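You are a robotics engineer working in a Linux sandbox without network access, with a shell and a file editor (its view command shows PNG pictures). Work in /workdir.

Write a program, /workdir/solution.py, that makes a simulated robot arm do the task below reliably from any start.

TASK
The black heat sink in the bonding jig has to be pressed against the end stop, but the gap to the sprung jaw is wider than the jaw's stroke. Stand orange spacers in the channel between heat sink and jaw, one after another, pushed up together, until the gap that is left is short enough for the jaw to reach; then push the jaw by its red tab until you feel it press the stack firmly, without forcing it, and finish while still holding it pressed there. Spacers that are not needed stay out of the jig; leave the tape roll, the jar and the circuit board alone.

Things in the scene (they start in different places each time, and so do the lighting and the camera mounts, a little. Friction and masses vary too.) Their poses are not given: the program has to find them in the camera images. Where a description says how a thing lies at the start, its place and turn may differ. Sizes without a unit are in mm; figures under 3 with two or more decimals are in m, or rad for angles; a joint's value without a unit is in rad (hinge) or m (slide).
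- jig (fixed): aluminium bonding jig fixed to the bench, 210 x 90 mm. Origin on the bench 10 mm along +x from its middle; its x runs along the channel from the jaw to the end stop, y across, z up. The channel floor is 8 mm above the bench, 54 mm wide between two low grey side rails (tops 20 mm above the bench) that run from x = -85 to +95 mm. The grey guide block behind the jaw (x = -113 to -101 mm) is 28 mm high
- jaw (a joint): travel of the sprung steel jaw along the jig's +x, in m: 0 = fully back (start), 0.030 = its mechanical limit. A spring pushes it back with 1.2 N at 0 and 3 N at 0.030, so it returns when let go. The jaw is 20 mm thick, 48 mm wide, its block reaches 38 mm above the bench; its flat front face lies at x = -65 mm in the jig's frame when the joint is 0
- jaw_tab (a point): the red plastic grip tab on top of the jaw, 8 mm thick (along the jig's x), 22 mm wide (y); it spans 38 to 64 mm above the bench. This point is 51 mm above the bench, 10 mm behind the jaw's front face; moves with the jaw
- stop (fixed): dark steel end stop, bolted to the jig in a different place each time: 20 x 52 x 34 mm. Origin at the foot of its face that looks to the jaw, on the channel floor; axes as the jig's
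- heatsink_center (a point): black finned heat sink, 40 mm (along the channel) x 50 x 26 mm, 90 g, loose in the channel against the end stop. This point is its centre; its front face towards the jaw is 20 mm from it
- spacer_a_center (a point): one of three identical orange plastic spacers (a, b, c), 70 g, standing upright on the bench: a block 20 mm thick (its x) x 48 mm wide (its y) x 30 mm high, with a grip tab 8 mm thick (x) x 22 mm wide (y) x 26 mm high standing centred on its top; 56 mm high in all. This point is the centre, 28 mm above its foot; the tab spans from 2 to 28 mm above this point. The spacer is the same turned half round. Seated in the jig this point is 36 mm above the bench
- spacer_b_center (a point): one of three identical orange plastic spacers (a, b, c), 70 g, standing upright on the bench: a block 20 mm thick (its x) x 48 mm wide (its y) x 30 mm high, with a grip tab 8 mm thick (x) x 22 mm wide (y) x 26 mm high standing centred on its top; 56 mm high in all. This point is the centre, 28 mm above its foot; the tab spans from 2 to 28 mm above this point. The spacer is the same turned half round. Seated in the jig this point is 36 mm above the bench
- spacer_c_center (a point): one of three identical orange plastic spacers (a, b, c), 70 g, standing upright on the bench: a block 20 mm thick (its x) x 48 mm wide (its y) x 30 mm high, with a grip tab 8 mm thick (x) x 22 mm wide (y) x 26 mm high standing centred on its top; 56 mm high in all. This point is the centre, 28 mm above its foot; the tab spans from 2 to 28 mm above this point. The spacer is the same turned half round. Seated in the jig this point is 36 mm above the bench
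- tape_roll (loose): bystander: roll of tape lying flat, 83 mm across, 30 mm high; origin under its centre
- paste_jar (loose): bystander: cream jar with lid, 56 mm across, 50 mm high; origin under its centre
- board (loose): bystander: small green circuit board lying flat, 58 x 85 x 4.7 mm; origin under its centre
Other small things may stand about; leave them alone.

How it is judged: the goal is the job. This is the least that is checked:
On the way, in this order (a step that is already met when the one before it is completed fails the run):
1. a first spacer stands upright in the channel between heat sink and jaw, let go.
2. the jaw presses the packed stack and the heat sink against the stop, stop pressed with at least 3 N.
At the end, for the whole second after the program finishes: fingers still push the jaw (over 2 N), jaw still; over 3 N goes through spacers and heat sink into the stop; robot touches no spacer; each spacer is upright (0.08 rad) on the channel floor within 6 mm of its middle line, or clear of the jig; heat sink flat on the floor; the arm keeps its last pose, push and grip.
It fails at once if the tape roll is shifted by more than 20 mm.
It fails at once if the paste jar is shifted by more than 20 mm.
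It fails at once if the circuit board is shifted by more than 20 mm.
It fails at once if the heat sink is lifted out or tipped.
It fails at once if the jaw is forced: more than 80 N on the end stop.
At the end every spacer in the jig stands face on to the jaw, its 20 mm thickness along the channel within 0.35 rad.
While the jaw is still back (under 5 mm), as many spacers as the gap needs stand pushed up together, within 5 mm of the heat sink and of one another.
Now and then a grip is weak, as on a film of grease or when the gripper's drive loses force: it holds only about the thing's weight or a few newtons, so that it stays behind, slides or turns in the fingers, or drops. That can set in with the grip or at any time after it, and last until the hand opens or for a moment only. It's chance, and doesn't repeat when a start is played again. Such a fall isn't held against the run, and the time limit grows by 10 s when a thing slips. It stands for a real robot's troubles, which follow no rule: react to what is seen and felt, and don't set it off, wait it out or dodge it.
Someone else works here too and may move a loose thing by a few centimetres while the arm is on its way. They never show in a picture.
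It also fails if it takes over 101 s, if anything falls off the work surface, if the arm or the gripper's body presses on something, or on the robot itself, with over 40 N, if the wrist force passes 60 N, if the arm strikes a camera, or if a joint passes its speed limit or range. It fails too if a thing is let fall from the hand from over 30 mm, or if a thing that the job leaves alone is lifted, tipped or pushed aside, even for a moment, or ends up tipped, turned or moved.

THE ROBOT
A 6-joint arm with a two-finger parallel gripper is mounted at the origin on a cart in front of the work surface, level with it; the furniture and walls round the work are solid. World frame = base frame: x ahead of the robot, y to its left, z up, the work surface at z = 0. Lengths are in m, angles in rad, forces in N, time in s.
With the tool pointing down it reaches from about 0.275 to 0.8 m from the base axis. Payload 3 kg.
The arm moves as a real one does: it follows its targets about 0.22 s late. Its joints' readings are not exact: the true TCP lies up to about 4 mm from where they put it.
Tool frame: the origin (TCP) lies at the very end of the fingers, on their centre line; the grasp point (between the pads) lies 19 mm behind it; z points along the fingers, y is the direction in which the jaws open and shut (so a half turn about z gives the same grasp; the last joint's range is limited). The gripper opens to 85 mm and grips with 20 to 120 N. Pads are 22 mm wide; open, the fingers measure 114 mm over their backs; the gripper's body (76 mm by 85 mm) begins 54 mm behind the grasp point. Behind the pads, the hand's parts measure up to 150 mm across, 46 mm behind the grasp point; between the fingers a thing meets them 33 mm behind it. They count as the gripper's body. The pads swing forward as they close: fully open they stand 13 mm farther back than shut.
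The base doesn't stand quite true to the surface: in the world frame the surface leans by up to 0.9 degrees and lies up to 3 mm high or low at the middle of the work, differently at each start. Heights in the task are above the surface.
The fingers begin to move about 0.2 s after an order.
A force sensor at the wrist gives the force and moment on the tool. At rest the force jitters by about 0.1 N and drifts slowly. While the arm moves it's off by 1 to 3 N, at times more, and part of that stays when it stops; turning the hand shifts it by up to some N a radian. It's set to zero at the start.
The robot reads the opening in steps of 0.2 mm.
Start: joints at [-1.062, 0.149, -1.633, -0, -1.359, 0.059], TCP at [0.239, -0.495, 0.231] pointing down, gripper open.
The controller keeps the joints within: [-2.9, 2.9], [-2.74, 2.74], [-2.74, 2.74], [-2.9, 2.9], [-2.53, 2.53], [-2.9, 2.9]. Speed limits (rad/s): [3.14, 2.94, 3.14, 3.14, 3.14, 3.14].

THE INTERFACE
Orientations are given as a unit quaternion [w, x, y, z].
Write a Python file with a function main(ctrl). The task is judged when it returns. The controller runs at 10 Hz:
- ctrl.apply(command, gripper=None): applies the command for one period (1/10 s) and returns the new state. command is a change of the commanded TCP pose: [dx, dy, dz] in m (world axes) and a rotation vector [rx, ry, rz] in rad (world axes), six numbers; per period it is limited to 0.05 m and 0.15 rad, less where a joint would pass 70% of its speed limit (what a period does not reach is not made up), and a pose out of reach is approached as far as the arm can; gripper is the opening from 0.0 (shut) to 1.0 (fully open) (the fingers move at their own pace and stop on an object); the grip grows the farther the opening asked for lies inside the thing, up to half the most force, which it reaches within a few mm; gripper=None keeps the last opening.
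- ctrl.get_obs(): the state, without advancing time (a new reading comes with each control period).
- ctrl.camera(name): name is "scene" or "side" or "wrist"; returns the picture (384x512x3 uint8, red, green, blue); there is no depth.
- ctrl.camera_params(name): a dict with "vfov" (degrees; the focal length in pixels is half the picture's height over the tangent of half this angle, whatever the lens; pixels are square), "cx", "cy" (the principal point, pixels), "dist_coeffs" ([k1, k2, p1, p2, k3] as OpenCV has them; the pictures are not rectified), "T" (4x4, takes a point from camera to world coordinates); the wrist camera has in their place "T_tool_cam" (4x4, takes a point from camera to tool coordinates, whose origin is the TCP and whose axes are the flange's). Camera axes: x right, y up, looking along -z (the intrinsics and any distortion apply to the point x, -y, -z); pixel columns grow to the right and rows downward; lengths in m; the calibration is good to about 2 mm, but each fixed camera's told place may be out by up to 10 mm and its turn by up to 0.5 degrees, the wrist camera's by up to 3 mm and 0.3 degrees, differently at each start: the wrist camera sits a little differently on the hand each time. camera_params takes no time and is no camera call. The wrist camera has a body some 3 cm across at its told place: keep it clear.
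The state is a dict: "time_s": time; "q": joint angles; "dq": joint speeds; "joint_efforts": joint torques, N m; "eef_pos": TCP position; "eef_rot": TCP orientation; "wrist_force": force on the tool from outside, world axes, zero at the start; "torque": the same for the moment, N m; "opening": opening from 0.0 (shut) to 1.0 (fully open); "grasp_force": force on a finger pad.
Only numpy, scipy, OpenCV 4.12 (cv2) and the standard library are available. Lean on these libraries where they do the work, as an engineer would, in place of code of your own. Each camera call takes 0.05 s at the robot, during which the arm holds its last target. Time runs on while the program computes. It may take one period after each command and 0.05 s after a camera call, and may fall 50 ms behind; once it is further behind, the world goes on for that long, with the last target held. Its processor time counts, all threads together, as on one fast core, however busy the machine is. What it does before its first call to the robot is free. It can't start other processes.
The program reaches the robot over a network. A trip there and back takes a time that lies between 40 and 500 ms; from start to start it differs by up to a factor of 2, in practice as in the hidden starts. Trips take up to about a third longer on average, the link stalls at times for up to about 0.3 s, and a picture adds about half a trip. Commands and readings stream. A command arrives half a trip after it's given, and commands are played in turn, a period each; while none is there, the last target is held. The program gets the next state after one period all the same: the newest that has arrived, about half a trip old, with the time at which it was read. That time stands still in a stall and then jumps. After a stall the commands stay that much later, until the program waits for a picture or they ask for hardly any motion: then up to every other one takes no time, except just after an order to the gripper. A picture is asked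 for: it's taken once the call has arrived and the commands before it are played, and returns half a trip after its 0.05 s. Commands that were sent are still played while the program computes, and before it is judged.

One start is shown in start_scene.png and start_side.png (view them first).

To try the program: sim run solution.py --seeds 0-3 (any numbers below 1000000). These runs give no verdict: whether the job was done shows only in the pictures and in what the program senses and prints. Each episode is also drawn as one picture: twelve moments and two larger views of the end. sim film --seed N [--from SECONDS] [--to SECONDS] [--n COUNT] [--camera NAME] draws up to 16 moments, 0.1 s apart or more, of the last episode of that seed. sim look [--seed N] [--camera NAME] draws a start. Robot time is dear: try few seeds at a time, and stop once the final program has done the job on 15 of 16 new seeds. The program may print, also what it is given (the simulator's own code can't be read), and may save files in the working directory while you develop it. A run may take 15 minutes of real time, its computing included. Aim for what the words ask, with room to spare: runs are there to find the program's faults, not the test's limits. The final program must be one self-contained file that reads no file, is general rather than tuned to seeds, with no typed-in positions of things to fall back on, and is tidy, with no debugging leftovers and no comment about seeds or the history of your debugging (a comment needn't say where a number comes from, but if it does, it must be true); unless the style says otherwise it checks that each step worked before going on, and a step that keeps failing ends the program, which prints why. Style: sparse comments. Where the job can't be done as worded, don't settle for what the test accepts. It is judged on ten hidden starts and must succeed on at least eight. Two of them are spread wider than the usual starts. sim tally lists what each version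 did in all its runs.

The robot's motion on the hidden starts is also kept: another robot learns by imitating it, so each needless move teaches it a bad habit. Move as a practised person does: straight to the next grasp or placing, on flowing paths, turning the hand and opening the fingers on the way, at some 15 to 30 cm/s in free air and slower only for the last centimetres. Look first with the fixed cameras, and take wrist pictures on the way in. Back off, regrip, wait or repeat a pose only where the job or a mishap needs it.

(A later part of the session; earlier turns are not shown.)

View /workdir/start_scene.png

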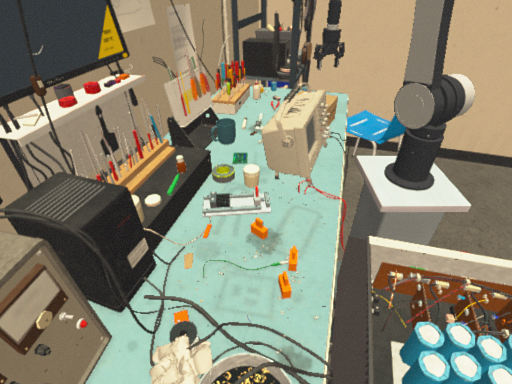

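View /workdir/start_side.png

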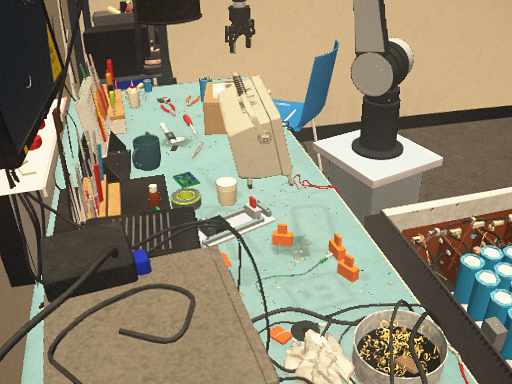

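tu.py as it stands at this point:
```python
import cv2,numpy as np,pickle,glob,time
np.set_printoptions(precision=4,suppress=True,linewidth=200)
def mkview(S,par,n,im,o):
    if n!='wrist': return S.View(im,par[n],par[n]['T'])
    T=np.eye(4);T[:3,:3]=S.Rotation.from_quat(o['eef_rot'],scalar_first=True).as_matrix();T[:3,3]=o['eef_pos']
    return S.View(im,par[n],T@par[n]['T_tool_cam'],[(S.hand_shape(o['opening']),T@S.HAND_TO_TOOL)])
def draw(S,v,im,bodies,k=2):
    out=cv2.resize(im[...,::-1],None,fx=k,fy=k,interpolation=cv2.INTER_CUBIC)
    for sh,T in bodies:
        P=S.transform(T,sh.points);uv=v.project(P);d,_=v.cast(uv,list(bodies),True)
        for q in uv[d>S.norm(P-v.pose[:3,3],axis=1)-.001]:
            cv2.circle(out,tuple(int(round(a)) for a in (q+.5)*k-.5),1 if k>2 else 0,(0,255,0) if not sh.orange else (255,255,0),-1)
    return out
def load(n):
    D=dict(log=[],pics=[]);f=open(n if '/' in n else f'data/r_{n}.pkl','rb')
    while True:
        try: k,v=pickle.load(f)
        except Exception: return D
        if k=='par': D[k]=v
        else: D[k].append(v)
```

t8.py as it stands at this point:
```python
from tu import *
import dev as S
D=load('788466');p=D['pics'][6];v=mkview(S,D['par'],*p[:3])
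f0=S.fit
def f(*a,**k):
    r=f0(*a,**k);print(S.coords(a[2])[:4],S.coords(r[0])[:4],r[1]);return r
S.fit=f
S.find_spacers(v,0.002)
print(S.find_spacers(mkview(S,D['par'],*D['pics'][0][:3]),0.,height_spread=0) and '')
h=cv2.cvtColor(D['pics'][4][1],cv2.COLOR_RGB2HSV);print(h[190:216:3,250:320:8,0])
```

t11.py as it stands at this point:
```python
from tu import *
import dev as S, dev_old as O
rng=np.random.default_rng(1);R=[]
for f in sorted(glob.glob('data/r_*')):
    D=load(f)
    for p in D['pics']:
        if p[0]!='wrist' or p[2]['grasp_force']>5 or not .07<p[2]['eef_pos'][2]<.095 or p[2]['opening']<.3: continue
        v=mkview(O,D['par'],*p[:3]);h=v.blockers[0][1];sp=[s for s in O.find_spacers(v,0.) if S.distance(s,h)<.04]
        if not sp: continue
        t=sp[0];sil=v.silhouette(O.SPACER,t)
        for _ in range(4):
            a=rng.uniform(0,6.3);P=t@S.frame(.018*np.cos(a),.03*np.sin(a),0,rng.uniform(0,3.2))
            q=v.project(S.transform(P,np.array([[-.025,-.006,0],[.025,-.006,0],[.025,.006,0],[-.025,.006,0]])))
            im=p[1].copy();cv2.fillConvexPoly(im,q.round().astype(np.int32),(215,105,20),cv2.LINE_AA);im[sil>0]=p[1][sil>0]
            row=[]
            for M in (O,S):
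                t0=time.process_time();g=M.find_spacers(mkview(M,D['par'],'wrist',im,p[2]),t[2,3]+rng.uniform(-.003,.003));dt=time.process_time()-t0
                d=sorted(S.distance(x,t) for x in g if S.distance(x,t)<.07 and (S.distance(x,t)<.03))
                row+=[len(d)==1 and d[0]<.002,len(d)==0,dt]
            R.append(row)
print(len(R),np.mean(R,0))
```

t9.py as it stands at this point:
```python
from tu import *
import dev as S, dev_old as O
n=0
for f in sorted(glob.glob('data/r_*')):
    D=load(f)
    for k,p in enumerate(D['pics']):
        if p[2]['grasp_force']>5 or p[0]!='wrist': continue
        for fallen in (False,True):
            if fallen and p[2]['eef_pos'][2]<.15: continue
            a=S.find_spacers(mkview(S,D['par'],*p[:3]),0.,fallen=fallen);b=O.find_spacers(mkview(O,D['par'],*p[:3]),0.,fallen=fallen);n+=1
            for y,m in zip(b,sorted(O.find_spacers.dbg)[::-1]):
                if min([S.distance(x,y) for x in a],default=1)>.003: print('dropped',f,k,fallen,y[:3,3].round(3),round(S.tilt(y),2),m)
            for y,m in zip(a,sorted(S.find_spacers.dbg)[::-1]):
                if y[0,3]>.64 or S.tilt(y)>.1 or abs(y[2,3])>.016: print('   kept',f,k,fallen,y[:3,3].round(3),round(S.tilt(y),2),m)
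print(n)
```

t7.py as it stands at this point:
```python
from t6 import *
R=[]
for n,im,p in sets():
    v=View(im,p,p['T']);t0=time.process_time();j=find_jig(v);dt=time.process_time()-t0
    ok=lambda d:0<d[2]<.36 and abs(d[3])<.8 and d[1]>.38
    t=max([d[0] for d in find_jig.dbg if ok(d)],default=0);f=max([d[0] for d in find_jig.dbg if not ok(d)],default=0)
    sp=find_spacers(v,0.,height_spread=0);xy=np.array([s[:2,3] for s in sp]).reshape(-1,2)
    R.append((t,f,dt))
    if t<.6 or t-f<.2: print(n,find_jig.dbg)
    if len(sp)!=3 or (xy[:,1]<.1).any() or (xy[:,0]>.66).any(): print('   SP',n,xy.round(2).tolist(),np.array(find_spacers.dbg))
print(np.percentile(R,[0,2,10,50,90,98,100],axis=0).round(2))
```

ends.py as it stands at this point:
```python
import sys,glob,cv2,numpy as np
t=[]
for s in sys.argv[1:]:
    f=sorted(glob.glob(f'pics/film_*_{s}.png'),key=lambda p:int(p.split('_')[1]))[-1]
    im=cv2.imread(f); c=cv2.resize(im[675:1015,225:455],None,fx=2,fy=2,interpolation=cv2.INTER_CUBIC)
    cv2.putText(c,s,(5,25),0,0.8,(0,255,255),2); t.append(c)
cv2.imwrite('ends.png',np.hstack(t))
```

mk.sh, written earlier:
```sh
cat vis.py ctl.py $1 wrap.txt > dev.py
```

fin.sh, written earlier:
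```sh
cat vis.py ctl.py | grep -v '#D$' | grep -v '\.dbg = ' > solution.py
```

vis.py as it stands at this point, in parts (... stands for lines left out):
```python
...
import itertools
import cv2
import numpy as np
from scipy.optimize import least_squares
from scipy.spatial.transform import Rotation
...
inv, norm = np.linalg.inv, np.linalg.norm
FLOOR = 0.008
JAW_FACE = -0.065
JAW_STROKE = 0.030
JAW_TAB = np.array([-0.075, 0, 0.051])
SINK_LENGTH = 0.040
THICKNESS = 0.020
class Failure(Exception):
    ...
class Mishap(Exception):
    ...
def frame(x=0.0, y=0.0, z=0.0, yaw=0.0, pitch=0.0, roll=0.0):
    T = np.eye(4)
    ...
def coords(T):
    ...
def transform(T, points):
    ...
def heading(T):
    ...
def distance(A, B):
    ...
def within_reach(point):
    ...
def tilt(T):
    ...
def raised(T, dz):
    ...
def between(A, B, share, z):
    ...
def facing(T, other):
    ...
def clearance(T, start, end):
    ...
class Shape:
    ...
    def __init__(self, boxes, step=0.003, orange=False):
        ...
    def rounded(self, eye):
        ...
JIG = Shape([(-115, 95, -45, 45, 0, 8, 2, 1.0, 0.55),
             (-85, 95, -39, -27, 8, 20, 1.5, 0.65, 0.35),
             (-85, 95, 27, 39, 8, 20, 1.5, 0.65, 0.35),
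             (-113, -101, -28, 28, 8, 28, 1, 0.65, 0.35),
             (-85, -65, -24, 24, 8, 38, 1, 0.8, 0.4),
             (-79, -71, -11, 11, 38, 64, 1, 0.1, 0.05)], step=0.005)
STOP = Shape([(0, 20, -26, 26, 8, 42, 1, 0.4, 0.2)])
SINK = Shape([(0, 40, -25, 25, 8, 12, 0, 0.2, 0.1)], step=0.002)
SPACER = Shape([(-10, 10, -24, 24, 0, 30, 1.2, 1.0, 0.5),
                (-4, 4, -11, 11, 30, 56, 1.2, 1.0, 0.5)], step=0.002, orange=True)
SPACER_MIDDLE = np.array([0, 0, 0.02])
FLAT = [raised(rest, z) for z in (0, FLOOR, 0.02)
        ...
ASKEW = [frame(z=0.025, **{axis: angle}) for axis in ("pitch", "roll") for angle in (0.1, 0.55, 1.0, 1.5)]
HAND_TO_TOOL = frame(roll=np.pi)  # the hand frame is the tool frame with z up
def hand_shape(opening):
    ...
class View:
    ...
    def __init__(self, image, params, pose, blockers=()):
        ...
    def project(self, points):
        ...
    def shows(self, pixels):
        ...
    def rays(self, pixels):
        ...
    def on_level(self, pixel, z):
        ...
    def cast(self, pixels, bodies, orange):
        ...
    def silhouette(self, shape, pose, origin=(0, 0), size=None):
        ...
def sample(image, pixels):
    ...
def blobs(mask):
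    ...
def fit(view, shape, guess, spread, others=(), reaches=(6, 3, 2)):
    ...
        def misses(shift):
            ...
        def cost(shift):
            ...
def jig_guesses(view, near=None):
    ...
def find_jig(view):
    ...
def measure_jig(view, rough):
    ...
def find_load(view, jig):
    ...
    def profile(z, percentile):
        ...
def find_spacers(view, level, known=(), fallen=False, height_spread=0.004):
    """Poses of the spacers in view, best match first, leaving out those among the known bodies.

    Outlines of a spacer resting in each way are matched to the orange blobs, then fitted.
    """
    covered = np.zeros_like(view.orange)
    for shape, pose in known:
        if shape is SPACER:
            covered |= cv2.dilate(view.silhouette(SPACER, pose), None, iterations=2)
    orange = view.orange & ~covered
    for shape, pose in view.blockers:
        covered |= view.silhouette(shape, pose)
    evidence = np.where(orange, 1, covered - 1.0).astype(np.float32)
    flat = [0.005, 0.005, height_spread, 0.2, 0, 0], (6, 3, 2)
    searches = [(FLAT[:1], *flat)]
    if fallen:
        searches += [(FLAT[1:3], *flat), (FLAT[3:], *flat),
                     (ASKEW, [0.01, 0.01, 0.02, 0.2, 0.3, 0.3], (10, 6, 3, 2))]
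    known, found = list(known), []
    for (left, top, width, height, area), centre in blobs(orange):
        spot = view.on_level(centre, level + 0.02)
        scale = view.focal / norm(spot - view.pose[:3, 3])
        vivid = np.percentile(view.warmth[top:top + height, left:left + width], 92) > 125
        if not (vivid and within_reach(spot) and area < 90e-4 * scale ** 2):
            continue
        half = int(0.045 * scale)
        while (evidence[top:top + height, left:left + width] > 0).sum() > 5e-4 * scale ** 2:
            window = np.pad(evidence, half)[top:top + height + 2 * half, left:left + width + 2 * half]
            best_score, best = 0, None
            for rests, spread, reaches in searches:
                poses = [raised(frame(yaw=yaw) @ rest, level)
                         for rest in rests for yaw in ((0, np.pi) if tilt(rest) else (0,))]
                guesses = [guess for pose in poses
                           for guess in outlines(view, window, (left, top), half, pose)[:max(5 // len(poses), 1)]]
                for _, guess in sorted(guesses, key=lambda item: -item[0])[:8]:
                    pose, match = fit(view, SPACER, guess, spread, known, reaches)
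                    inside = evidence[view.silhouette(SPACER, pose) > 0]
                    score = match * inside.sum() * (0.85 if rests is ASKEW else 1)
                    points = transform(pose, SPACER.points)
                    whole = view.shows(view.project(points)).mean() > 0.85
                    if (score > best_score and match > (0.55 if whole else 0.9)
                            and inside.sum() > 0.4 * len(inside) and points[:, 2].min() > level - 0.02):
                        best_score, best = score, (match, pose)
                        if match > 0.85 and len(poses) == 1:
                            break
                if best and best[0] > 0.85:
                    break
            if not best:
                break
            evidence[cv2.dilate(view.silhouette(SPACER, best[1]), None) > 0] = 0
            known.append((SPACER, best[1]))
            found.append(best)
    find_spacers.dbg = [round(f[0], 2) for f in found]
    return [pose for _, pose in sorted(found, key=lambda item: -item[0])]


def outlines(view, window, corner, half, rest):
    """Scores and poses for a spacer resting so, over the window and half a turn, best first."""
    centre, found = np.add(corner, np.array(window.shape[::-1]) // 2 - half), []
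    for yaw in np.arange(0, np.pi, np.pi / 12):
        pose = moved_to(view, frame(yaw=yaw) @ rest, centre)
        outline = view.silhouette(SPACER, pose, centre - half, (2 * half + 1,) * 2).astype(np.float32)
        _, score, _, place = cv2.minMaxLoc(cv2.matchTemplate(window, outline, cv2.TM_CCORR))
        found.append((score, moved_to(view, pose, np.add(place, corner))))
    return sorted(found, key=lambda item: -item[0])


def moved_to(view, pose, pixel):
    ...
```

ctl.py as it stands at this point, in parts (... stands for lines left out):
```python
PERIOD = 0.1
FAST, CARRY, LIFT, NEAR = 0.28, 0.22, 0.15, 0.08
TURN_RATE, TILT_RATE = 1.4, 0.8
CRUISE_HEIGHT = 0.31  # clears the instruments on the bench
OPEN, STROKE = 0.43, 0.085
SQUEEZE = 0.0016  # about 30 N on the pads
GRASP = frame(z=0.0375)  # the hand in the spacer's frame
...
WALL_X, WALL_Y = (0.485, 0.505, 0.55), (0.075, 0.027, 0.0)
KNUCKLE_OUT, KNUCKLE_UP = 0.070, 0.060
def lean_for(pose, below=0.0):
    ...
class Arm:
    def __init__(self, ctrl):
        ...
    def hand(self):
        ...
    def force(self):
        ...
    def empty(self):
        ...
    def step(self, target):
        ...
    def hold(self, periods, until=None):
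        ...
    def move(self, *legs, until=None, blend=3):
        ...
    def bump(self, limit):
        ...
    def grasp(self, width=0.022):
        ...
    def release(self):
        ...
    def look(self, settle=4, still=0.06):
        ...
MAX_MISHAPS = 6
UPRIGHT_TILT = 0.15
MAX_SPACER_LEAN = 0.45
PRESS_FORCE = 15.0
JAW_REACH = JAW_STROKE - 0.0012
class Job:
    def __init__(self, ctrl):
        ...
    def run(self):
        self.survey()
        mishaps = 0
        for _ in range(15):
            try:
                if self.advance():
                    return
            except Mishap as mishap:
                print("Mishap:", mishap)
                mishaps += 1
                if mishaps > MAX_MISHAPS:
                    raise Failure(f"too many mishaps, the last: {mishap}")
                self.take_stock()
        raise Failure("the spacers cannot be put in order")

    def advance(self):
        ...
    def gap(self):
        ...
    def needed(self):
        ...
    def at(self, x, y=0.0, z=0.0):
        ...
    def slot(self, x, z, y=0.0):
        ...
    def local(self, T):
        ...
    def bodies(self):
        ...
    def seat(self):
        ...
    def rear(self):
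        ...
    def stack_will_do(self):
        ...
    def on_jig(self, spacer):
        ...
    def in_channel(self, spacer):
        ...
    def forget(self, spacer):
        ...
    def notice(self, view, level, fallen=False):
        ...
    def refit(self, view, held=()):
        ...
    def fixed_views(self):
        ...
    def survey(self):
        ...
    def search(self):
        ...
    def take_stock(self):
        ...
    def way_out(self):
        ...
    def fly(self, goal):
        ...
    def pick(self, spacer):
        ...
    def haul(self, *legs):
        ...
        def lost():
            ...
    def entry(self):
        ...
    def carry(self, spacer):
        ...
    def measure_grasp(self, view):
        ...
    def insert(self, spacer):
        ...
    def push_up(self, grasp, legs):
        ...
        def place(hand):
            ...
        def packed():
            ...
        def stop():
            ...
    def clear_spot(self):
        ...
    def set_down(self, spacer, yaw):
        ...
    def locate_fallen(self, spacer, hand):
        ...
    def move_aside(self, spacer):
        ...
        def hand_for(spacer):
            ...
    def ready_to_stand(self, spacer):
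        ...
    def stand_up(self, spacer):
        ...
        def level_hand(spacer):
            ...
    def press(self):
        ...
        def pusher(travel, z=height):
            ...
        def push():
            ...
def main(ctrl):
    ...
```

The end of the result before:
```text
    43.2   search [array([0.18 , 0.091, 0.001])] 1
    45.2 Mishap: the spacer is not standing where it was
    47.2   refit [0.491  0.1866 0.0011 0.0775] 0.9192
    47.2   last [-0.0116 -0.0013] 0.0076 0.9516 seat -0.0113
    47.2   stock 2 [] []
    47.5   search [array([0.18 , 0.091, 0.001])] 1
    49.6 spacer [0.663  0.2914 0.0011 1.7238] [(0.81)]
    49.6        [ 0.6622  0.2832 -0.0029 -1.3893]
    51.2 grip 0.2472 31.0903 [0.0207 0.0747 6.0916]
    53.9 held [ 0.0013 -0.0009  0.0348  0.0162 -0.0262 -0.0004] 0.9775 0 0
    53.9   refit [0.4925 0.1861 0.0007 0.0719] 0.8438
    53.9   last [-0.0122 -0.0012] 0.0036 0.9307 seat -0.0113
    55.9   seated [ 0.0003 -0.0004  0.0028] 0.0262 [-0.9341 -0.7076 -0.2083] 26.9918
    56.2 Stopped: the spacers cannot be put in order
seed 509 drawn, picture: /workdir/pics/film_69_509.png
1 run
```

```bash
cd /workdir && cat > t8.py <<'E'
from tu import *
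import dev as S,os
f=sorted(glob.glob('data/r_*'),key=os.path.getmtime)[-1];D=load(f);print(f)
f0=S.fit
def ff(*a,**k):
    r=f0(*a,**k);print('   ',S.coords(a[2])[:4],S.coords(r[0])[:4],round(r[1],2));return r
S.fit=ff;o=[]
for k,p in enumerate(D['pics']):
    if p[0]=='wrist' and p[2]['eef_pos'][0]>.62:
        print(k);v=mkview(S,D['par'],*p[:3]);sp=S.find_spacers(v,0.001);o.append(draw(S,v,p[1],[(S.SPACER,s) for s in sp],4)[520:1000,800:1400])
cv2.imwrite('z.png',np.hstack([o[0],o[1],o[-1]]))
E
python3 t8.py
```

View /workdir/z.png

```text
data/r_174487.pkl
9
    [0.6703 0.2825 0.001  1.5708] [ 0.6704  0.2839 -0.0026  1.6943] 0.44
    [0.6695 0.2836 0.001  1.8326] [ 0.6703  0.2838 -0.0021  1.71  ] 0.42
    [0.671 0.282 0.001 1.309] [ 0.6715  0.2838 -0.0038  1.5741] 0.33
    [0.6707 0.2838 0.001  2.0944] [ 0.6716  0.2863 -0.0045  2.0357] 0.22
    [0.6721 0.2796 0.001  1.0472] [ 0.6746  0.2829 -0.0059  1.2767] 0.35
12
    [0.6712 0.2831 0.001  1.5708] [ 0.6714  0.2842 -0.0024  1.6995] 0.42
    [0.6705 0.2837 0.001  1.8326] [ 0.6713  0.2841 -0.002   1.7086] 0.44
    [0.672 0.282 0.001 1.309] [0.6719 0.2823 0.0035 1.6302] 0.36
    [0.6638 0.2826 0.001  2.0944] [ 0.6619  0.284  -0.0054  1.8333] 0.48
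    [0.6729 0.2802 0.001  1.0472] [0.6716 0.2826 0.     0.9758] 0.22
15
    [0.6713 0.2825 0.001  1.5708] [ 0.6714  0.284  -0.0022  1.7033] 0.44
    [0.6705 0.2836 0.001  1.8326] [ 0.6714  0.284  -0.0022  1.711 ] 0.46
    [0.672  0.2819 0.001  1.309 ] [0.6721 0.2825 0.0022 1.6183] 0.37
    [0.6638 0.2825 0.001  2.0944] [ 0.6619  0.284  -0.0056  1.8393] 0.48
    [0.6729 0.2802 0.001  1.0472] [0.6715 0.2823 0.0027 0.971 ] 0.2
18
    [0.6712 0.2831 0.001  1.5708] [ 0.6714  0.2843 -0.0024  1.7004] 0.45
    [0.6699 0.2835 0.001  1.8326] [ 0.6713  0.2842 -0.0023  1.7127] 0.44
    [0.6719 0.2826 0.001  1.309 ] [ 0.6727  0.2843 -0.0042  1.542 ] 0.32
    [0.6638 0.2825 0.001  2.0944] [ 0.6609  0.2854 -0.0091  1.9051] 0.41
    [0.673  0.2802 0.001  1.0472] [ 0.6755  0.2827 -0.0044  1.2765] 0.32
21
    [0.6711 0.2832 0.001  1.5708] [ 0.6713  0.2842 -0.0023  1.7033] 0.44
    [0.6698 0.2836 0.001  1.8326] [ 0.6713  0.2842 -0.0021  1.7116] 0.46
    [0.6719 0.2821 0.001  1.309 ] [ 0.6722  0.2838 -0.0017  1.6305] 0.38
    [0.6638 0.2827 0.001  2.0944] [ 0.6614  0.2846 -0.0072  1.8555] 0.46
    [0.6729 0.2803 0.001  1.0472] [ 0.6711  0.2829 -0.0005  0.9852] 0.2
24
    [0.6711 0.2827 0.001  1.5708] [ 0.6713  0.2844 -0.0025  1.7038] 0.45
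    [0.6703 0.2839 0.001  1.8326] [ 0.6712  0.2842 -0.0019  1.7081] 0.44
    [0.6718 0.2822 0.001  1.309 ] [0.6721 0.283  0.0012 1.6153] 0.37
    [0.6642 0.2829 0.001  2.0944] [ 0.6617  0.2843 -0.0057  1.842 ] 0.52
    [0.6728 0.2804 0.001  1.0472] [0.671  0.2829 0.0013 0.9933] 0.21
```

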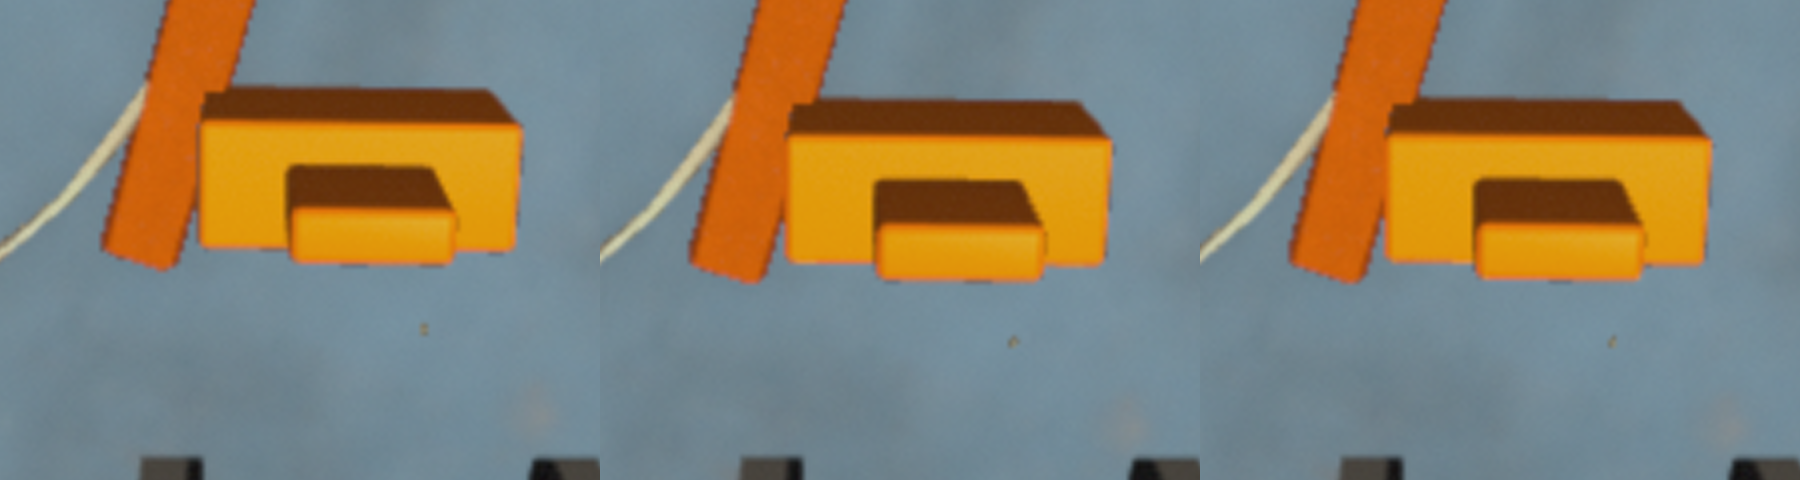

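```bash
cd /workdir && python3 - <<'E'
s=open('vis.py').read()
def r(a,b):
    global s
    assert s.count(a)==1,a
    s=s.replace(a,b)
a=s.index('                poses = [raised(frame(yaw=yaw) @ rest, level)\n');b=s.index('                    pose, match = fit(view, SPACER, guess, spread')
s=s[:a]+'''                for guess in spacer_guesses(view, window, (left, top), half, rests, level):
'''+s[b:]
r('match > 0.85 and len(poses) == 1','match > 0.85 and len(rests) == 1')
r('''def outlines(''','''def spacer_guesses(view, window, corner, half, rests, level):
    """Poses to start a fit from, the likeliest first."""
    if len(rests) == 1:
        guesses = [pose for _, pose in outlines(view, window, corner, half, raised(rests[0], level))[:3]]
        # Where a spacer touches something else orange, its outline may slide lengthwise.
        return guesses + [pose @ frame(y=slide) for pose in guesses[:2] for slide in (-0.009, 0.009)]
    found = [outlines(view, window, corner, half, raised(frame(yaw=yaw) @ rest, level))[0]
             for rest in rests for yaw in ((0, np.pi) if tilt(rest) else (0,))]
    return [pose for _, pose in sorted(found, key=lambda item: -item[0])[:8]]


def outlines(''')
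open('vis.py','w').write(s)
s=open('ctl.py').read()
r('for _ in range(15):','for _ in range(25):')
open('ctl.py','w').write(s)
E
sh mk.sh; python3 - <<'E'
from tu import *
import dev as S
for n,ks in (('174487',(9,12,15,18,21,24)),('788466',(6,))):
  D=load(n)
  for k in ks:
    v=mkview(S,D['par'],*D['pics'][k][:3])
    for l in (-.003,.001,.005):
        t=time.process_time();print(k,[S.coords(s)[:4] for s in S.find_spacers(v,l)],np.array(S.find_spacers.dbg),round(time.process_time()-t,2))
E
python3 t11.py; python3 t9.py; python3 t7.py | sed 's/np.float64//g' | cut -c1-200 | grep SP
```

```text
9 [array([ 0.6612,  0.2828, -0.0028,  1.717 ])] [0.88] 0.22
9 [array([ 0.6612,  0.2828, -0.0026,  1.717 ])] [0.88] 0.22
9 [array([ 0.6613,  0.2827, -0.0025,  1.7166])] [0.88] 0.24
12 [array([ 0.6623,  0.2828, -0.0019,  1.7176])] [0.87] 0.17
12 [array([ 0.6623,  0.2828, -0.0017,  1.716 ])] [0.87] 0.23
12 [array([ 0.6623,  0.2828, -0.0016,  1.7162])] [0.87] 0.22
15 [array([ 0.6623,  0.2828, -0.0019,  1.7191])] [0.86] 0.17
15 [array([ 0.6624,  0.2827, -0.0017,  1.7181])] [0.87] 0.23
15 [array([ 0.6624,  0.2827, -0.0017,  1.7177])] [0.86] 0.24
18 [array([ 0.6621,  0.283 , -0.0022,  1.7144])] [0.86] 0.18
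18 [array([ 0.6621,  0.283 , -0.002 ,  1.7134])] [0.86] 0.22
18 [array([ 0.6621,  0.2829, -0.0019,  1.7131])] [0.86] 0.22
21 [array([ 0.6622,  0.2829, -0.0018,  1.7172])] [0.87] 0.17
21 [array([ 0.6622,  0.2828, -0.0016,  1.7162])] [0.86] 0.24
21 [array([ 0.6622,  0.2828, -0.0015,  1.7159])] [0.86] 0.23
24 [array([ 0.6622,  0.283 , -0.0019,  1.7203])] [0.87] 0.18
24 [array([ 0.6622,  0.2829, -0.0017,  1.7187])] [0.87] 0.23
24 [array([ 0.6622,  0.2829, -0.0016,  1.7186])] [0.87] 0.24
6 [array([ 0.6598,  0.2862, -0.0026,  1.7196])] [0.87] 0.17
6 [array([ 0.6598,  0.2861, -0.0025,  1.7199])] [0.87] 0.18
6 [array([ 0.6598,  0.2861, -0.0023,  1.7199])] [0.87] 0.2
196 [0.9847 0.0153 0.0862 0.9949 0.0051 0.1281]
   kept data/r_102986.pkl 4 False [ 0.649  0.299 -0.001] 0.0 1.0
   kept data/r_125186.pkl 4 True [0.51  0.226 0.015] 0.31 0.97
   kept data/r_126831.pkl 9 True [0.421 0.391 0.01 ] 1.57 0.95
   kept data/r_126831.pkl 11 True [0.48  0.422 0.009] 1.57 0.96
   kept data/r_174487.pkl 2 False [ 0.663  0.279 -0.007] 0.0 1.0
   kept data/r_174487.pkl 3 False [ 0.662  0.28  -0.007] 0.0 0.99
   kept data/r_174487.pkl 9 False [ 0.661  0.283 -0.003] 0.0 0.88
   kept data/r_174487.pkl 10 True [0.471 0.179 0.01 ] 0.75 0.69
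   kept data/r_174487.pkl 12 False [ 0.662  0.283 -0.002] 0.0 0.87
   kept data/r_174487.pkl 13 True [0.472 0.18  0.011] 0.74 0.66
   kept data/r_174487.pkl 15 False [ 0.662  0.283 -0.002] 0.0 0.87
   kept data/r_174487.pkl 16 True [0.472 0.179 0.011] 0.74 0.65
   kept data/r_174487.pkl 18 False [ 0.662  0.283 -0.002] 0.0 0.86
   kept data/r_174487.pkl 19 True [0.472 0.179 0.011] 0.74 0.66
   kept data/r_174487.pkl 21 False [ 0.662  0.283 -0.002] 0.0 0.86
   kept data/r_174487.pkl 22 True [0.472 0.179 0.01 ] 0.74 0.65
   kept data/r_174487.pkl 24 False [ 0.662  0.283 -0.002] 0.0 0.87
   kept data/r_378986.pkl 4 True [0.547 0.16  0.014] 1.57 0.85
   kept data/r_378986.pkl 11 True [0.443 0.35  0.007] 1.57 0.83
   kept data/r_378986.pkl 11 True [0.536 0.154 0.007] 0.67 0.64
   kept data/r_744533.pkl 9 True [0.519 0.213 0.015] 0.59 0.94
   kept data/r_744533.pkl 9 True [0.421 0.394 0.01 ] 1.57 0.85
   kept data/r_788466.pkl 2 False [ 0.662  0.279 -0.007] 0.0 1.0
   kept data/r_788466.pkl 6 False [ 0.66   0.286 -0.002] 0.0 0.87
   kept data/r_788466.pkl 7 True [0.472 0.179 0.01 ] 0.74 0.68
   kept data/r_856731.pkl 4 False [0.649 0.298 0.   ] 0.0 1.0
186
   SP looks/scene_1076.png [[0.47, 0.39], [0.5, 0.3], [0.67, 0.26]] [0.89 0.89 0.96]
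   SP looks/scene_1162.png [[0.48, 0.39], [0.67, 0.29], [0.44, 0.46]] [0.92 0.95 0.92]
   SP looks/scene_1224.png [[0.66, 0.34], [0.49, 0.48], [0.56, 0.31]] [0.92 0.94 0.94]
   SP looks/scene_359.png [[0.46, 0.32], [0.68, 0.25], [0.62, 0.28]] [0.85 0.77 0.96]
```

```bash
cd /workdir && sh fin.sh && awk 'length>120' solution.py; grep -n 'dbg\|#D' solution.py; sim run solution.py --seeds 509,700-702 | grep -v drawn && python3 ends.py 509 700 701 702
```

View /workdir/ends.png

```text
seed 509: ran (36.94 s, 1.43 s of it while the program computed)
  peaks (forces smoothed over 0.04 s; joint_speed as a share of its limit): {'wrist_N': 19.94, 'joint_speed': 0.44}
  printed:
    The gap of 83 mm needs 3 spacer(s).
    Holding the jaw against the stack with 16 N.
seed 700: ran (36.14 s, 1.4 s of it while the program computed)
  peaks (forces smoothed over 0.04 s; joint_speed as a share of its limit): {'wrist_N': 19.83, 'joint_speed': 0.43}; upsets: ['spacer_a was moved 31 mm at 4.2 s']
  printed:
    The gap of 80 mm needs 3 spacer(s).
    Holding the jaw against the stack with 16 N.
seed 701: ran (29.42 s, 1.5 s of it while the program computed)
  peaks (forces smoothed over 0.04 s; joint_speed as a share of its limit): {'wrist_N': 19.82, 'joint_speed': 0.21}; upsets: ['spacer_a was moved 23 mm at 5.6 s']
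  printed:
    The gap of 53 mm needs 2 spacer(s).
    Holding the jaw against the stack with 16 N.
seed 702: ran (28.2 s, 1.32 s of it while the program computed)
  peaks (forces smoothed over 0.04 s; joint_speed as a share of its limit): {'wrist_N': 19.18, 'joint_speed': 0.5}
  printed:
    The gap of 61 mm needs 2 spacer(s).
    Holding the jaw against the stack with 15 N.
4 run
```

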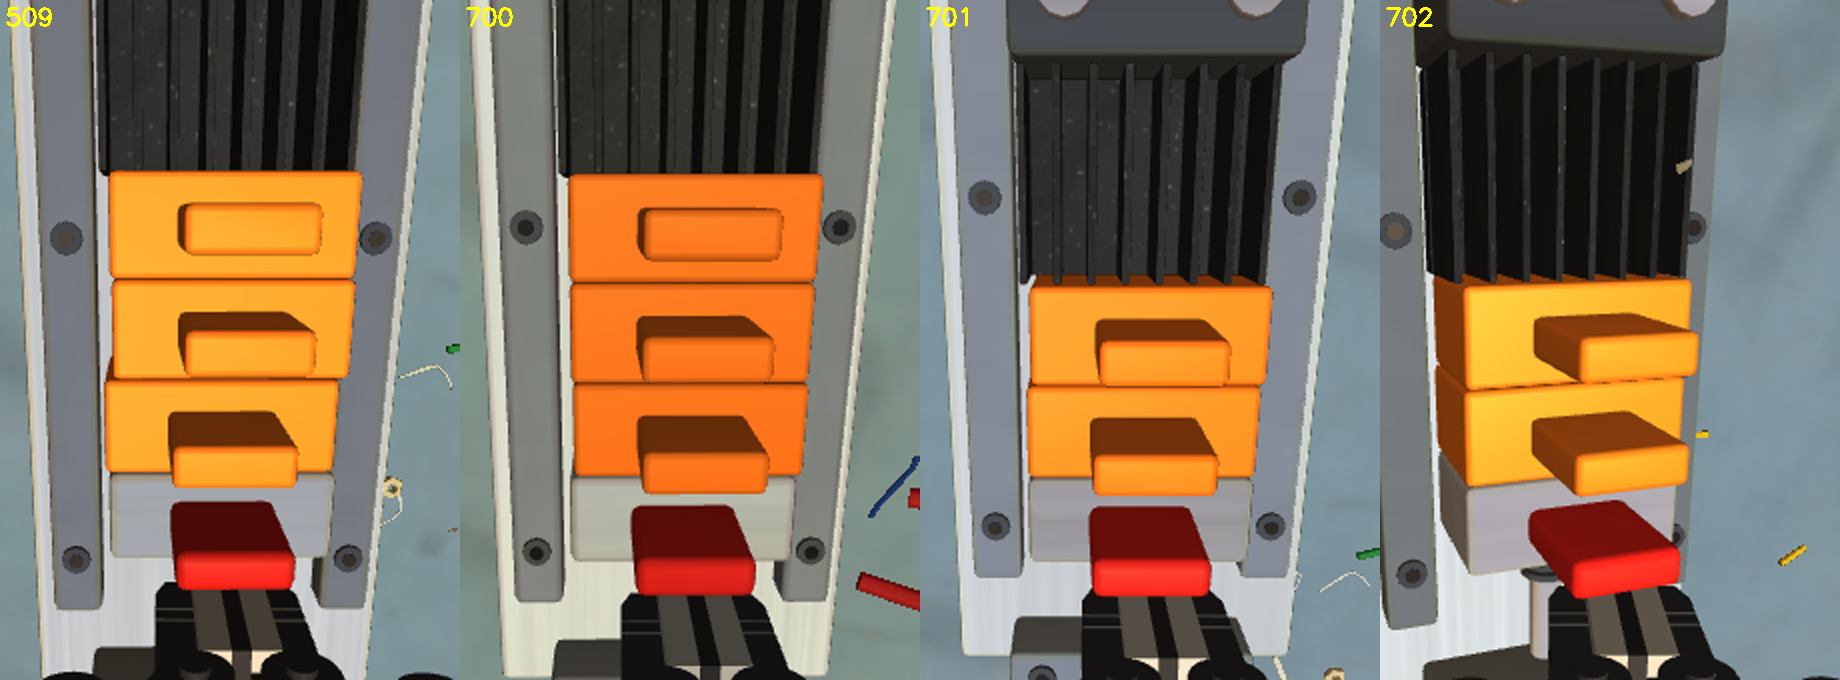

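```bash
cd /workdir && sim run solution.py --seeds 703-706 | grep -v drawn && python3 ends.py 703 704 705 706
```

View /workdir/ends.png

```text
seed 703: ran (26.91 s, 1.07 s of it while the program computed)
  peaks (forces smoothed over 0.04 s; joint_speed as a share of its limit): {'wrist_N': 21.36, 'joint_speed': 0.34}
  printed:
    The gap of 60 mm needs 2 spacer(s).
    Holding the jaw against the stack with 19 N.
seed 704: ran (18.28 s, 1.1 s of it while the program computed)
  peaks (forces smoothed over 0.04 s; joint_speed as a share of its limit): {'wrist_N': 18.72, 'joint_speed': 0.27}; upsets: ['spacer_a was moved 15 mm at 4.4 s']
  printed:
    The gap of 36 mm needs 1 spacer(s).
    Holding the jaw against the stack with 15 N.
seed 705: ran (28.7 s, 1.53 s of it while the program computed)
  peaks (forces smoothed over 0.04 s; joint_speed as a share of its limit): {'wrist_N': 17.24, 'joint_speed': 0.49}; upsets: ['spacer_a was moved 32 mm at 4.1 s']
  printed:
    The gap of 66 mm needs 2 spacer(s).
    Holding the jaw against the stack with 16 N.
seed 706: ran (39.56 s, 1.03 s of it while the program computed)
  peaks (forces smoothed over 0.04 s; joint_speed as a share of its limit): {'wrist_N': 18.86, 'joint_speed': 0.5}
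  printed:
    The gap of 82 mm needs 3 spacer(s).
    Mishap: the spacer slipped out of the fingers
    Holding the jaw against the stack with 16 N.
4 run
```

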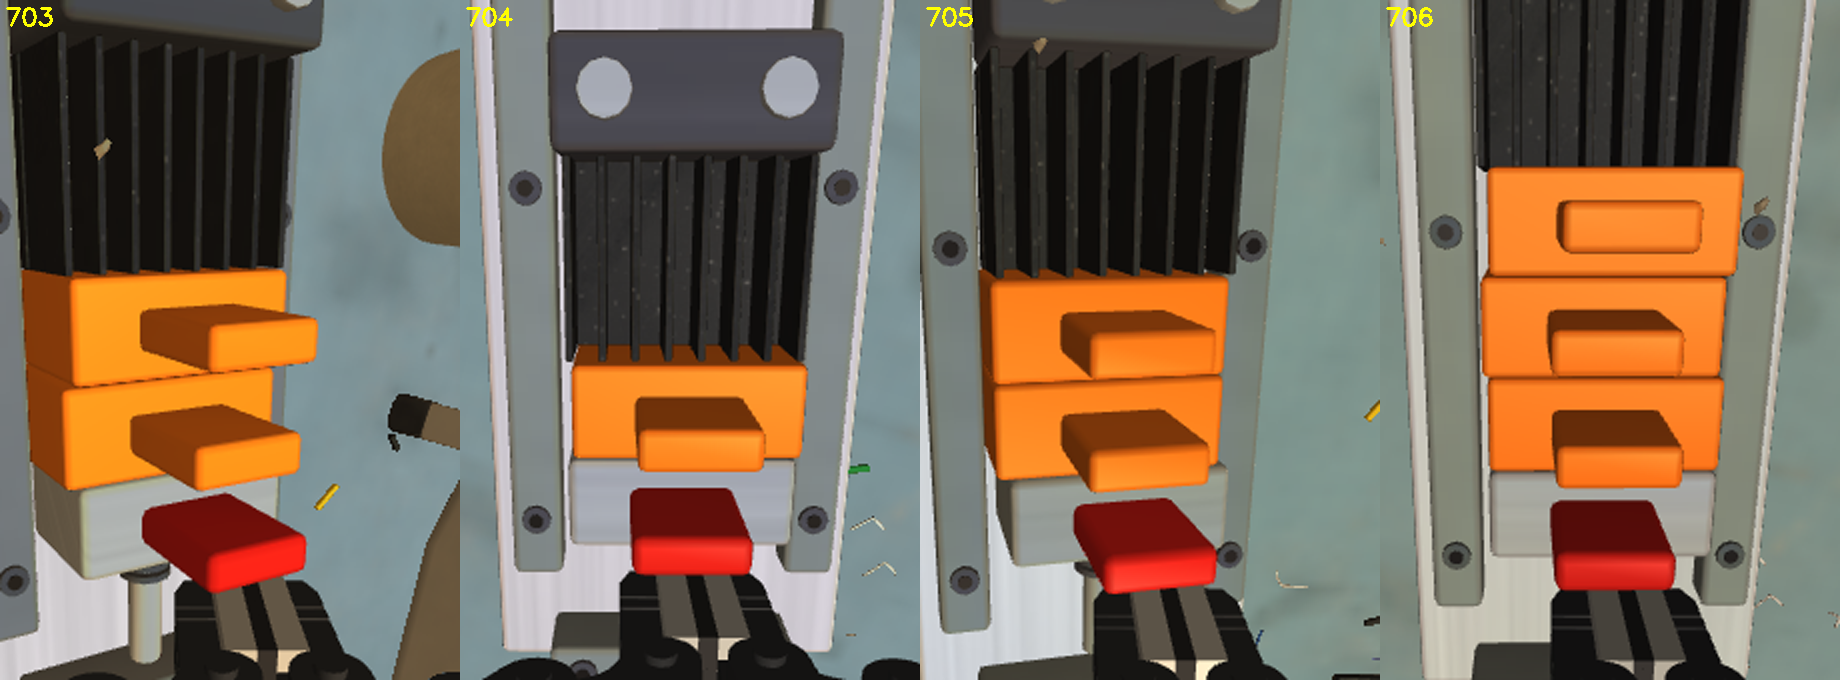

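```bash
cd /workdir && sim run solution.py --seeds 707-710 | grep -v drawn && python3 ends.py 707 708 709 710
```

View /workdir/ends.png

```text
seed 707: ran (28.25 s, 1.3 s of it while the program computed)
  peaks (forces smoothed over 0.04 s; joint_speed as a share of its limit): {'wrist_N': 19.24, 'joint_speed': 0.23}
  printed:
    The gap of 49 mm needs 2 spacer(s).
    Holding the jaw against the stack with 16 N.
seed 708: ran (21.92 s, 1.27 s of it while the program computed)
  peaks (forces smoothed over 0.04 s; joint_speed as a share of its limit): {'wrist_N': 19.58, 'joint_speed': 0.43}
  printed:
    The gap of 44 mm needs 1 spacer(s).
    Holding the jaw against the stack with 16 N.
seed 709: ran (35.65 s, 1.65 s of it while the program computed)
  peaks (forces smoothed over 0.04 s; joint_speed as a share of its limit): {'wrist_N': 19.44, 'joint_speed': 0.39}; upsets: ['spacer_a was moved 29 mm at 5.5 s']
  printed:
    The gap of 80 mm needs 3 spacer(s).
    Holding the jaw against the stack with 16 N.
seed 710: ran (35.31 s, 1.76 s of it while the program computed)
  peaks (forces smoothed over 0.04 s; joint_speed as a share of its limit): {'wrist_N': 21.47, 'joint_speed': 0.44}
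  printed:
    The gap of 82 mm needs 3 spacer(s).
    Holding the jaw against the stack with 17 N.
4 run
```

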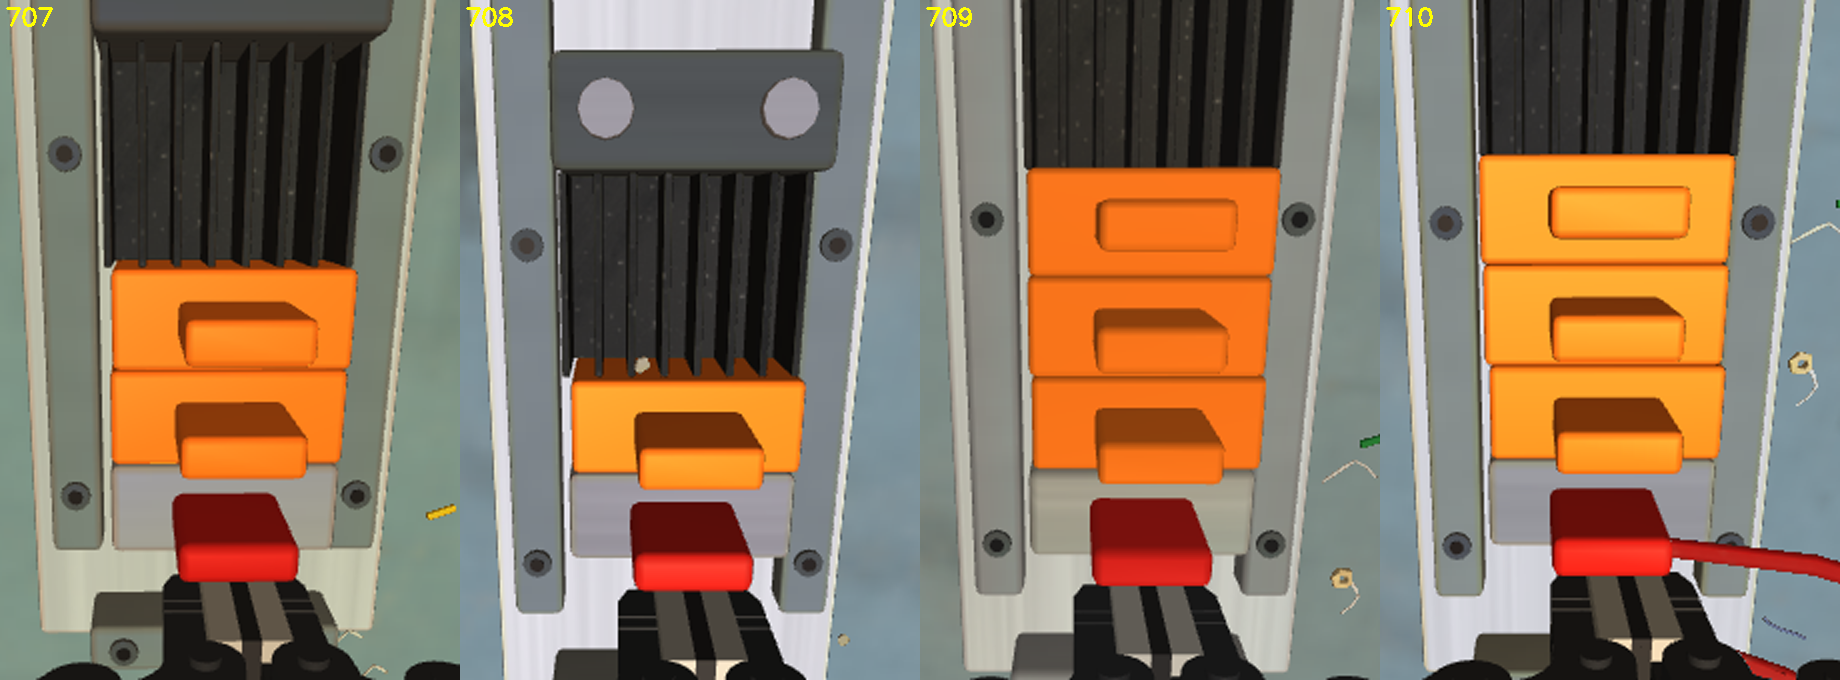

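```bash
cd /workdir && sim run solution.py --seeds 711-715 | grep -v drawn && python3 ends.py 711 712 713 714 715
```

View /workdir/ends.png

```text
seed 711: ran (19.99 s, 0.94 s of it while the program computed)
  peaks (forces smoothed over 0.04 s; joint_speed as a share of its limit): {'wrist_N': 19.03, 'joint_speed': 0.21}; upsets: ['spacer_a was moved 17 mm at 5.1 s']
  printed:
    The gap of 46 mm needs 1 spacer(s).
    Holding the jaw against the stack with 16 N.
seed 712: ran (28.67 s, 1.21 s of it while the program computed)
  peaks (forces smoothed over 0.04 s; joint_speed as a share of its limit): {'wrist_N': 20.39, 'joint_speed': 0.39}; upsets: ['spacer_a was moved 18 mm at 5.1 s']
  printed:
    The gap of 65 mm needs 2 spacer(s).
    Holding the jaw against the stack with 17 N.
seed 713: ran (31.17 s, 1.48 s of it while the program computed)
  peaks (forces smoothed over 0.04 s; joint_speed as a share of its limit): {'wrist_N': 17.73, 'joint_speed': 0.38}; upsets: ['spacer_a was moved 25 mm at 4.7 s']
  printed:
    The gap of 60 mm needs 2 spacer(s).
    Mishap: the spacer slipped out of the fingers
    Holding the jaw against the stack with 16 N.
seed 714: ran (37.62 s, 1.42 s of it while the program computed)
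  peaks (forces smoothed over 0.04 s; joint_speed as a share of its limit): {'wrist_N': 20.06, 'joint_speed': 0.3}
  printed:
    The gap of 81 mm needs 3 spacer(s).
    Holding the jaw against the stack with 17 N.
seed 715: ran (19.52 s, 0.84 s of it while the program computed)
  peaks (forces smoothed over 0.04 s; joint_speed as a share of its limit): {'wrist_N': 17.99, 'joint_speed': 0.36}; upsets: ['spacer_a was moved 33 mm at 5.5 s']
  printed:
    The gap of 33 mm needs 1 spacer(s).
    Holding the jaw against the stack with 16 N.
5 run
```

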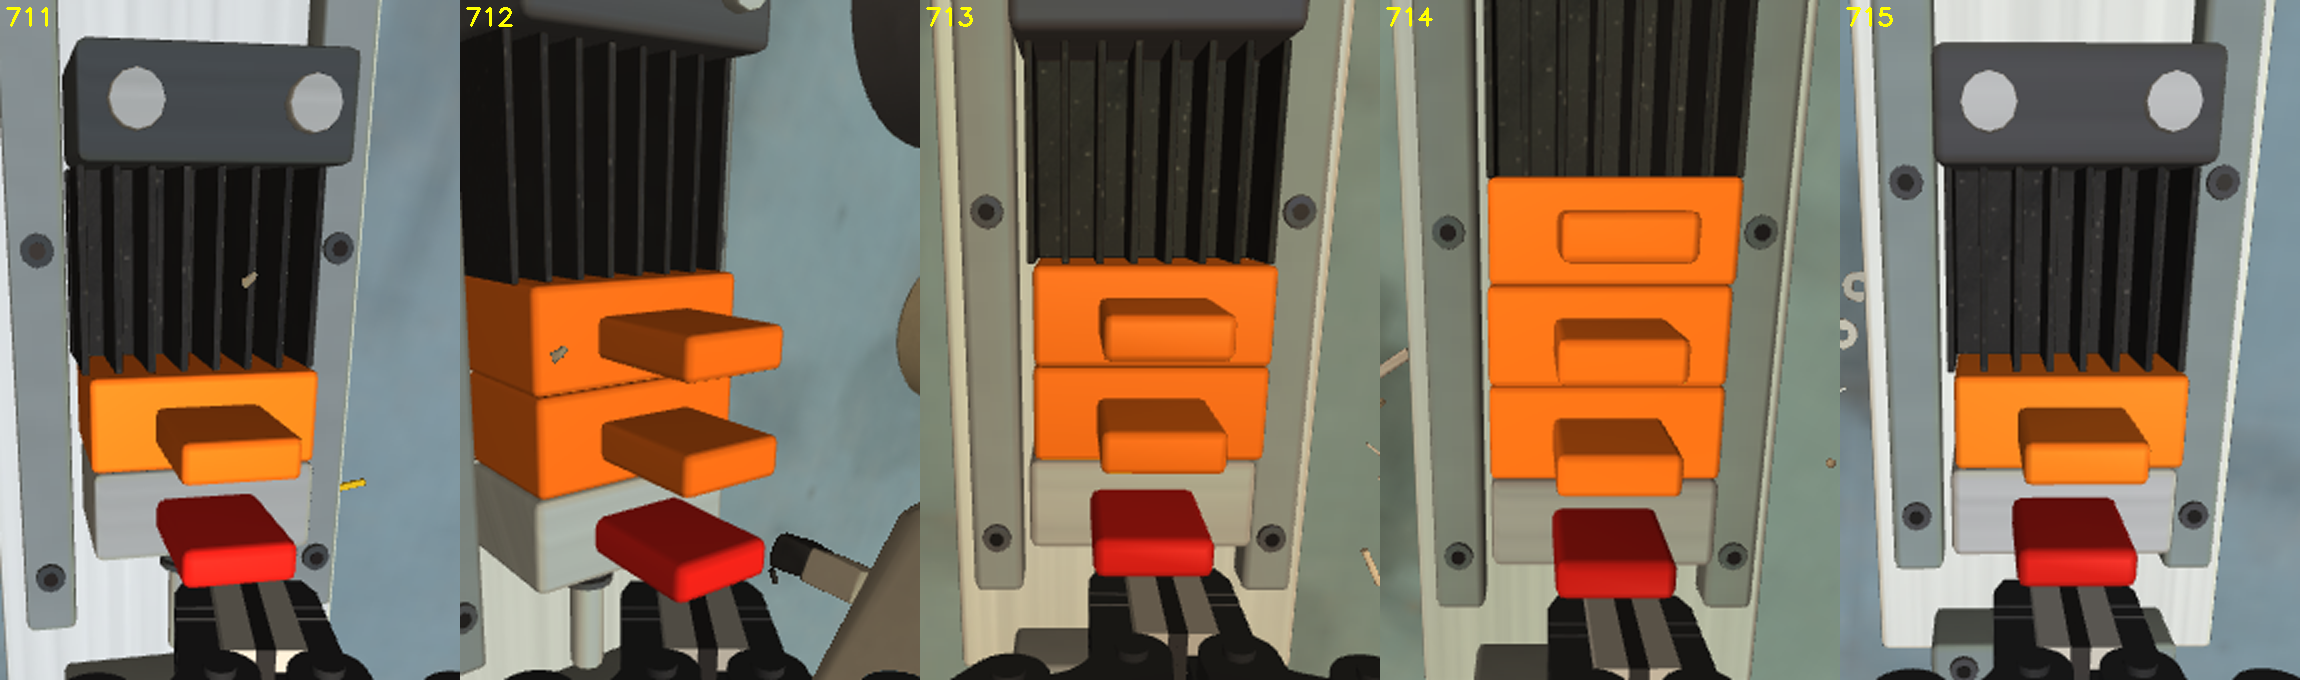

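```bash
cd /workdir && sim tally | tail -12; wc -l solution.py; grep -n 'import\|open(\|seed\|print(' solution.py; grep -n '#' solution.py | grep -v -- '-----'
```

```text
version 14, dev.py: 4 runs, on seeds 100-103; peak wrist force 23 N, highest fall 1 mm, largest shift of a thing to be left alone 0 mm
version 15, dev.py: 2 runs, on seeds 104-105; peak wrist force 21 N, highest fall 1 mm, largest shift of a thing to be left alone 0 mm
version 16, solution.py: 16 runs, on seeds 200-215; peak wrist force 21 N, highest fall 1 mm, largest shift of a thing to be left alone 0 mm
version 17, snap.py: 1 runs, on seeds 212; peak wrist force 0 N, highest fall 0 mm, largest shift of a thing to be left alone 0 mm
version 18, solution.py: 2 runs, on seeds 212,319; peak wrist force 23 N, highest fall 0 mm, largest shift of a thing to be left alone 0 mm
version 19, dev.py: 1 runs, on seeds 319; peak wrist force 20 N, highest fall 0 mm, largest shift of a thing to be left alone 0 mm
version 20, solution.py: 12 runs, on seeds 500-511; peak wrist force 25 N, highest fall 1 mm, largest shift of a thing to be left alone 0 mm
version 21, dev.py: 1 runs, on seeds 509; peak wrist force 1 N, highest fall 0 mm, largest shift of a thing to be left alone 0 mm
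version 22, solution.py: 4 runs, on seeds 509,600-602; peak wrist force 21 N, highest fall 1 mm, largest shift of a thing to be left alone 0 mm
version 23, dev.py: 1 runs, on seeds 509; peak wrist force 10 N, highest fall 0 mm, largest shift of a thing to be left alone 0 mm
version 24, d5.py: 1 runs, on seeds 509; peak wrist force 10 N, highest fall 0 mm, largest shift of a thing to be left alone 0 mm
version 25, solution.py as it stands: 17 runs, on seeds 509,700-715; peak wrist force 22 N, highest fall 1 mm, largest shift of a thing to be left alone 0 mm
983 solution.py
2:import itertools
4:import cv2
5:import numpy as np
6:from scipy.optimize import least_squares
7:from scipy.spatial.transform import Rotation
546:                print("Mishap:", mishap)
687:        print(f"The gap of {self.gap * 1000:.0f} mm needs {self.needed} spacer(s).")
805:            print("Mishap:", mishap)
976:        print(f"Holding the jaw against the stack with {push():.0f} N.")
983:        print("Stopped:", failure)
123:HAND_TO_TOOL = frame(roll=np.pi)  # the hand frame is the tool frame with z up
276:    if near is not None:  # close up, red leads are thin enough to wipe out
395:        # Where a spacer touches something else orange, its outline may slide lengthwise.
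424:CRUISE_HEIGHT = 0.31  # clears the instruments on the bench
426:SQUEEZE = 0.0016  # about 30 N on the pads
427:GRASP = frame(z=0.0375)  # the hand in the spacer's frame
429:# The side of the oscilloscope, part of the furniture: the hand stays at a y above these, by x.
533:        self.stack = []  # spacers put in, in the jig's frame, from the heat sink back
534:        self.free = []  # the other spacers, in the world frame
535:        self.trouble = None  # where to look after a mishap
574:    # What is where
715:    # Handling spacers
933:    # The jaw
```

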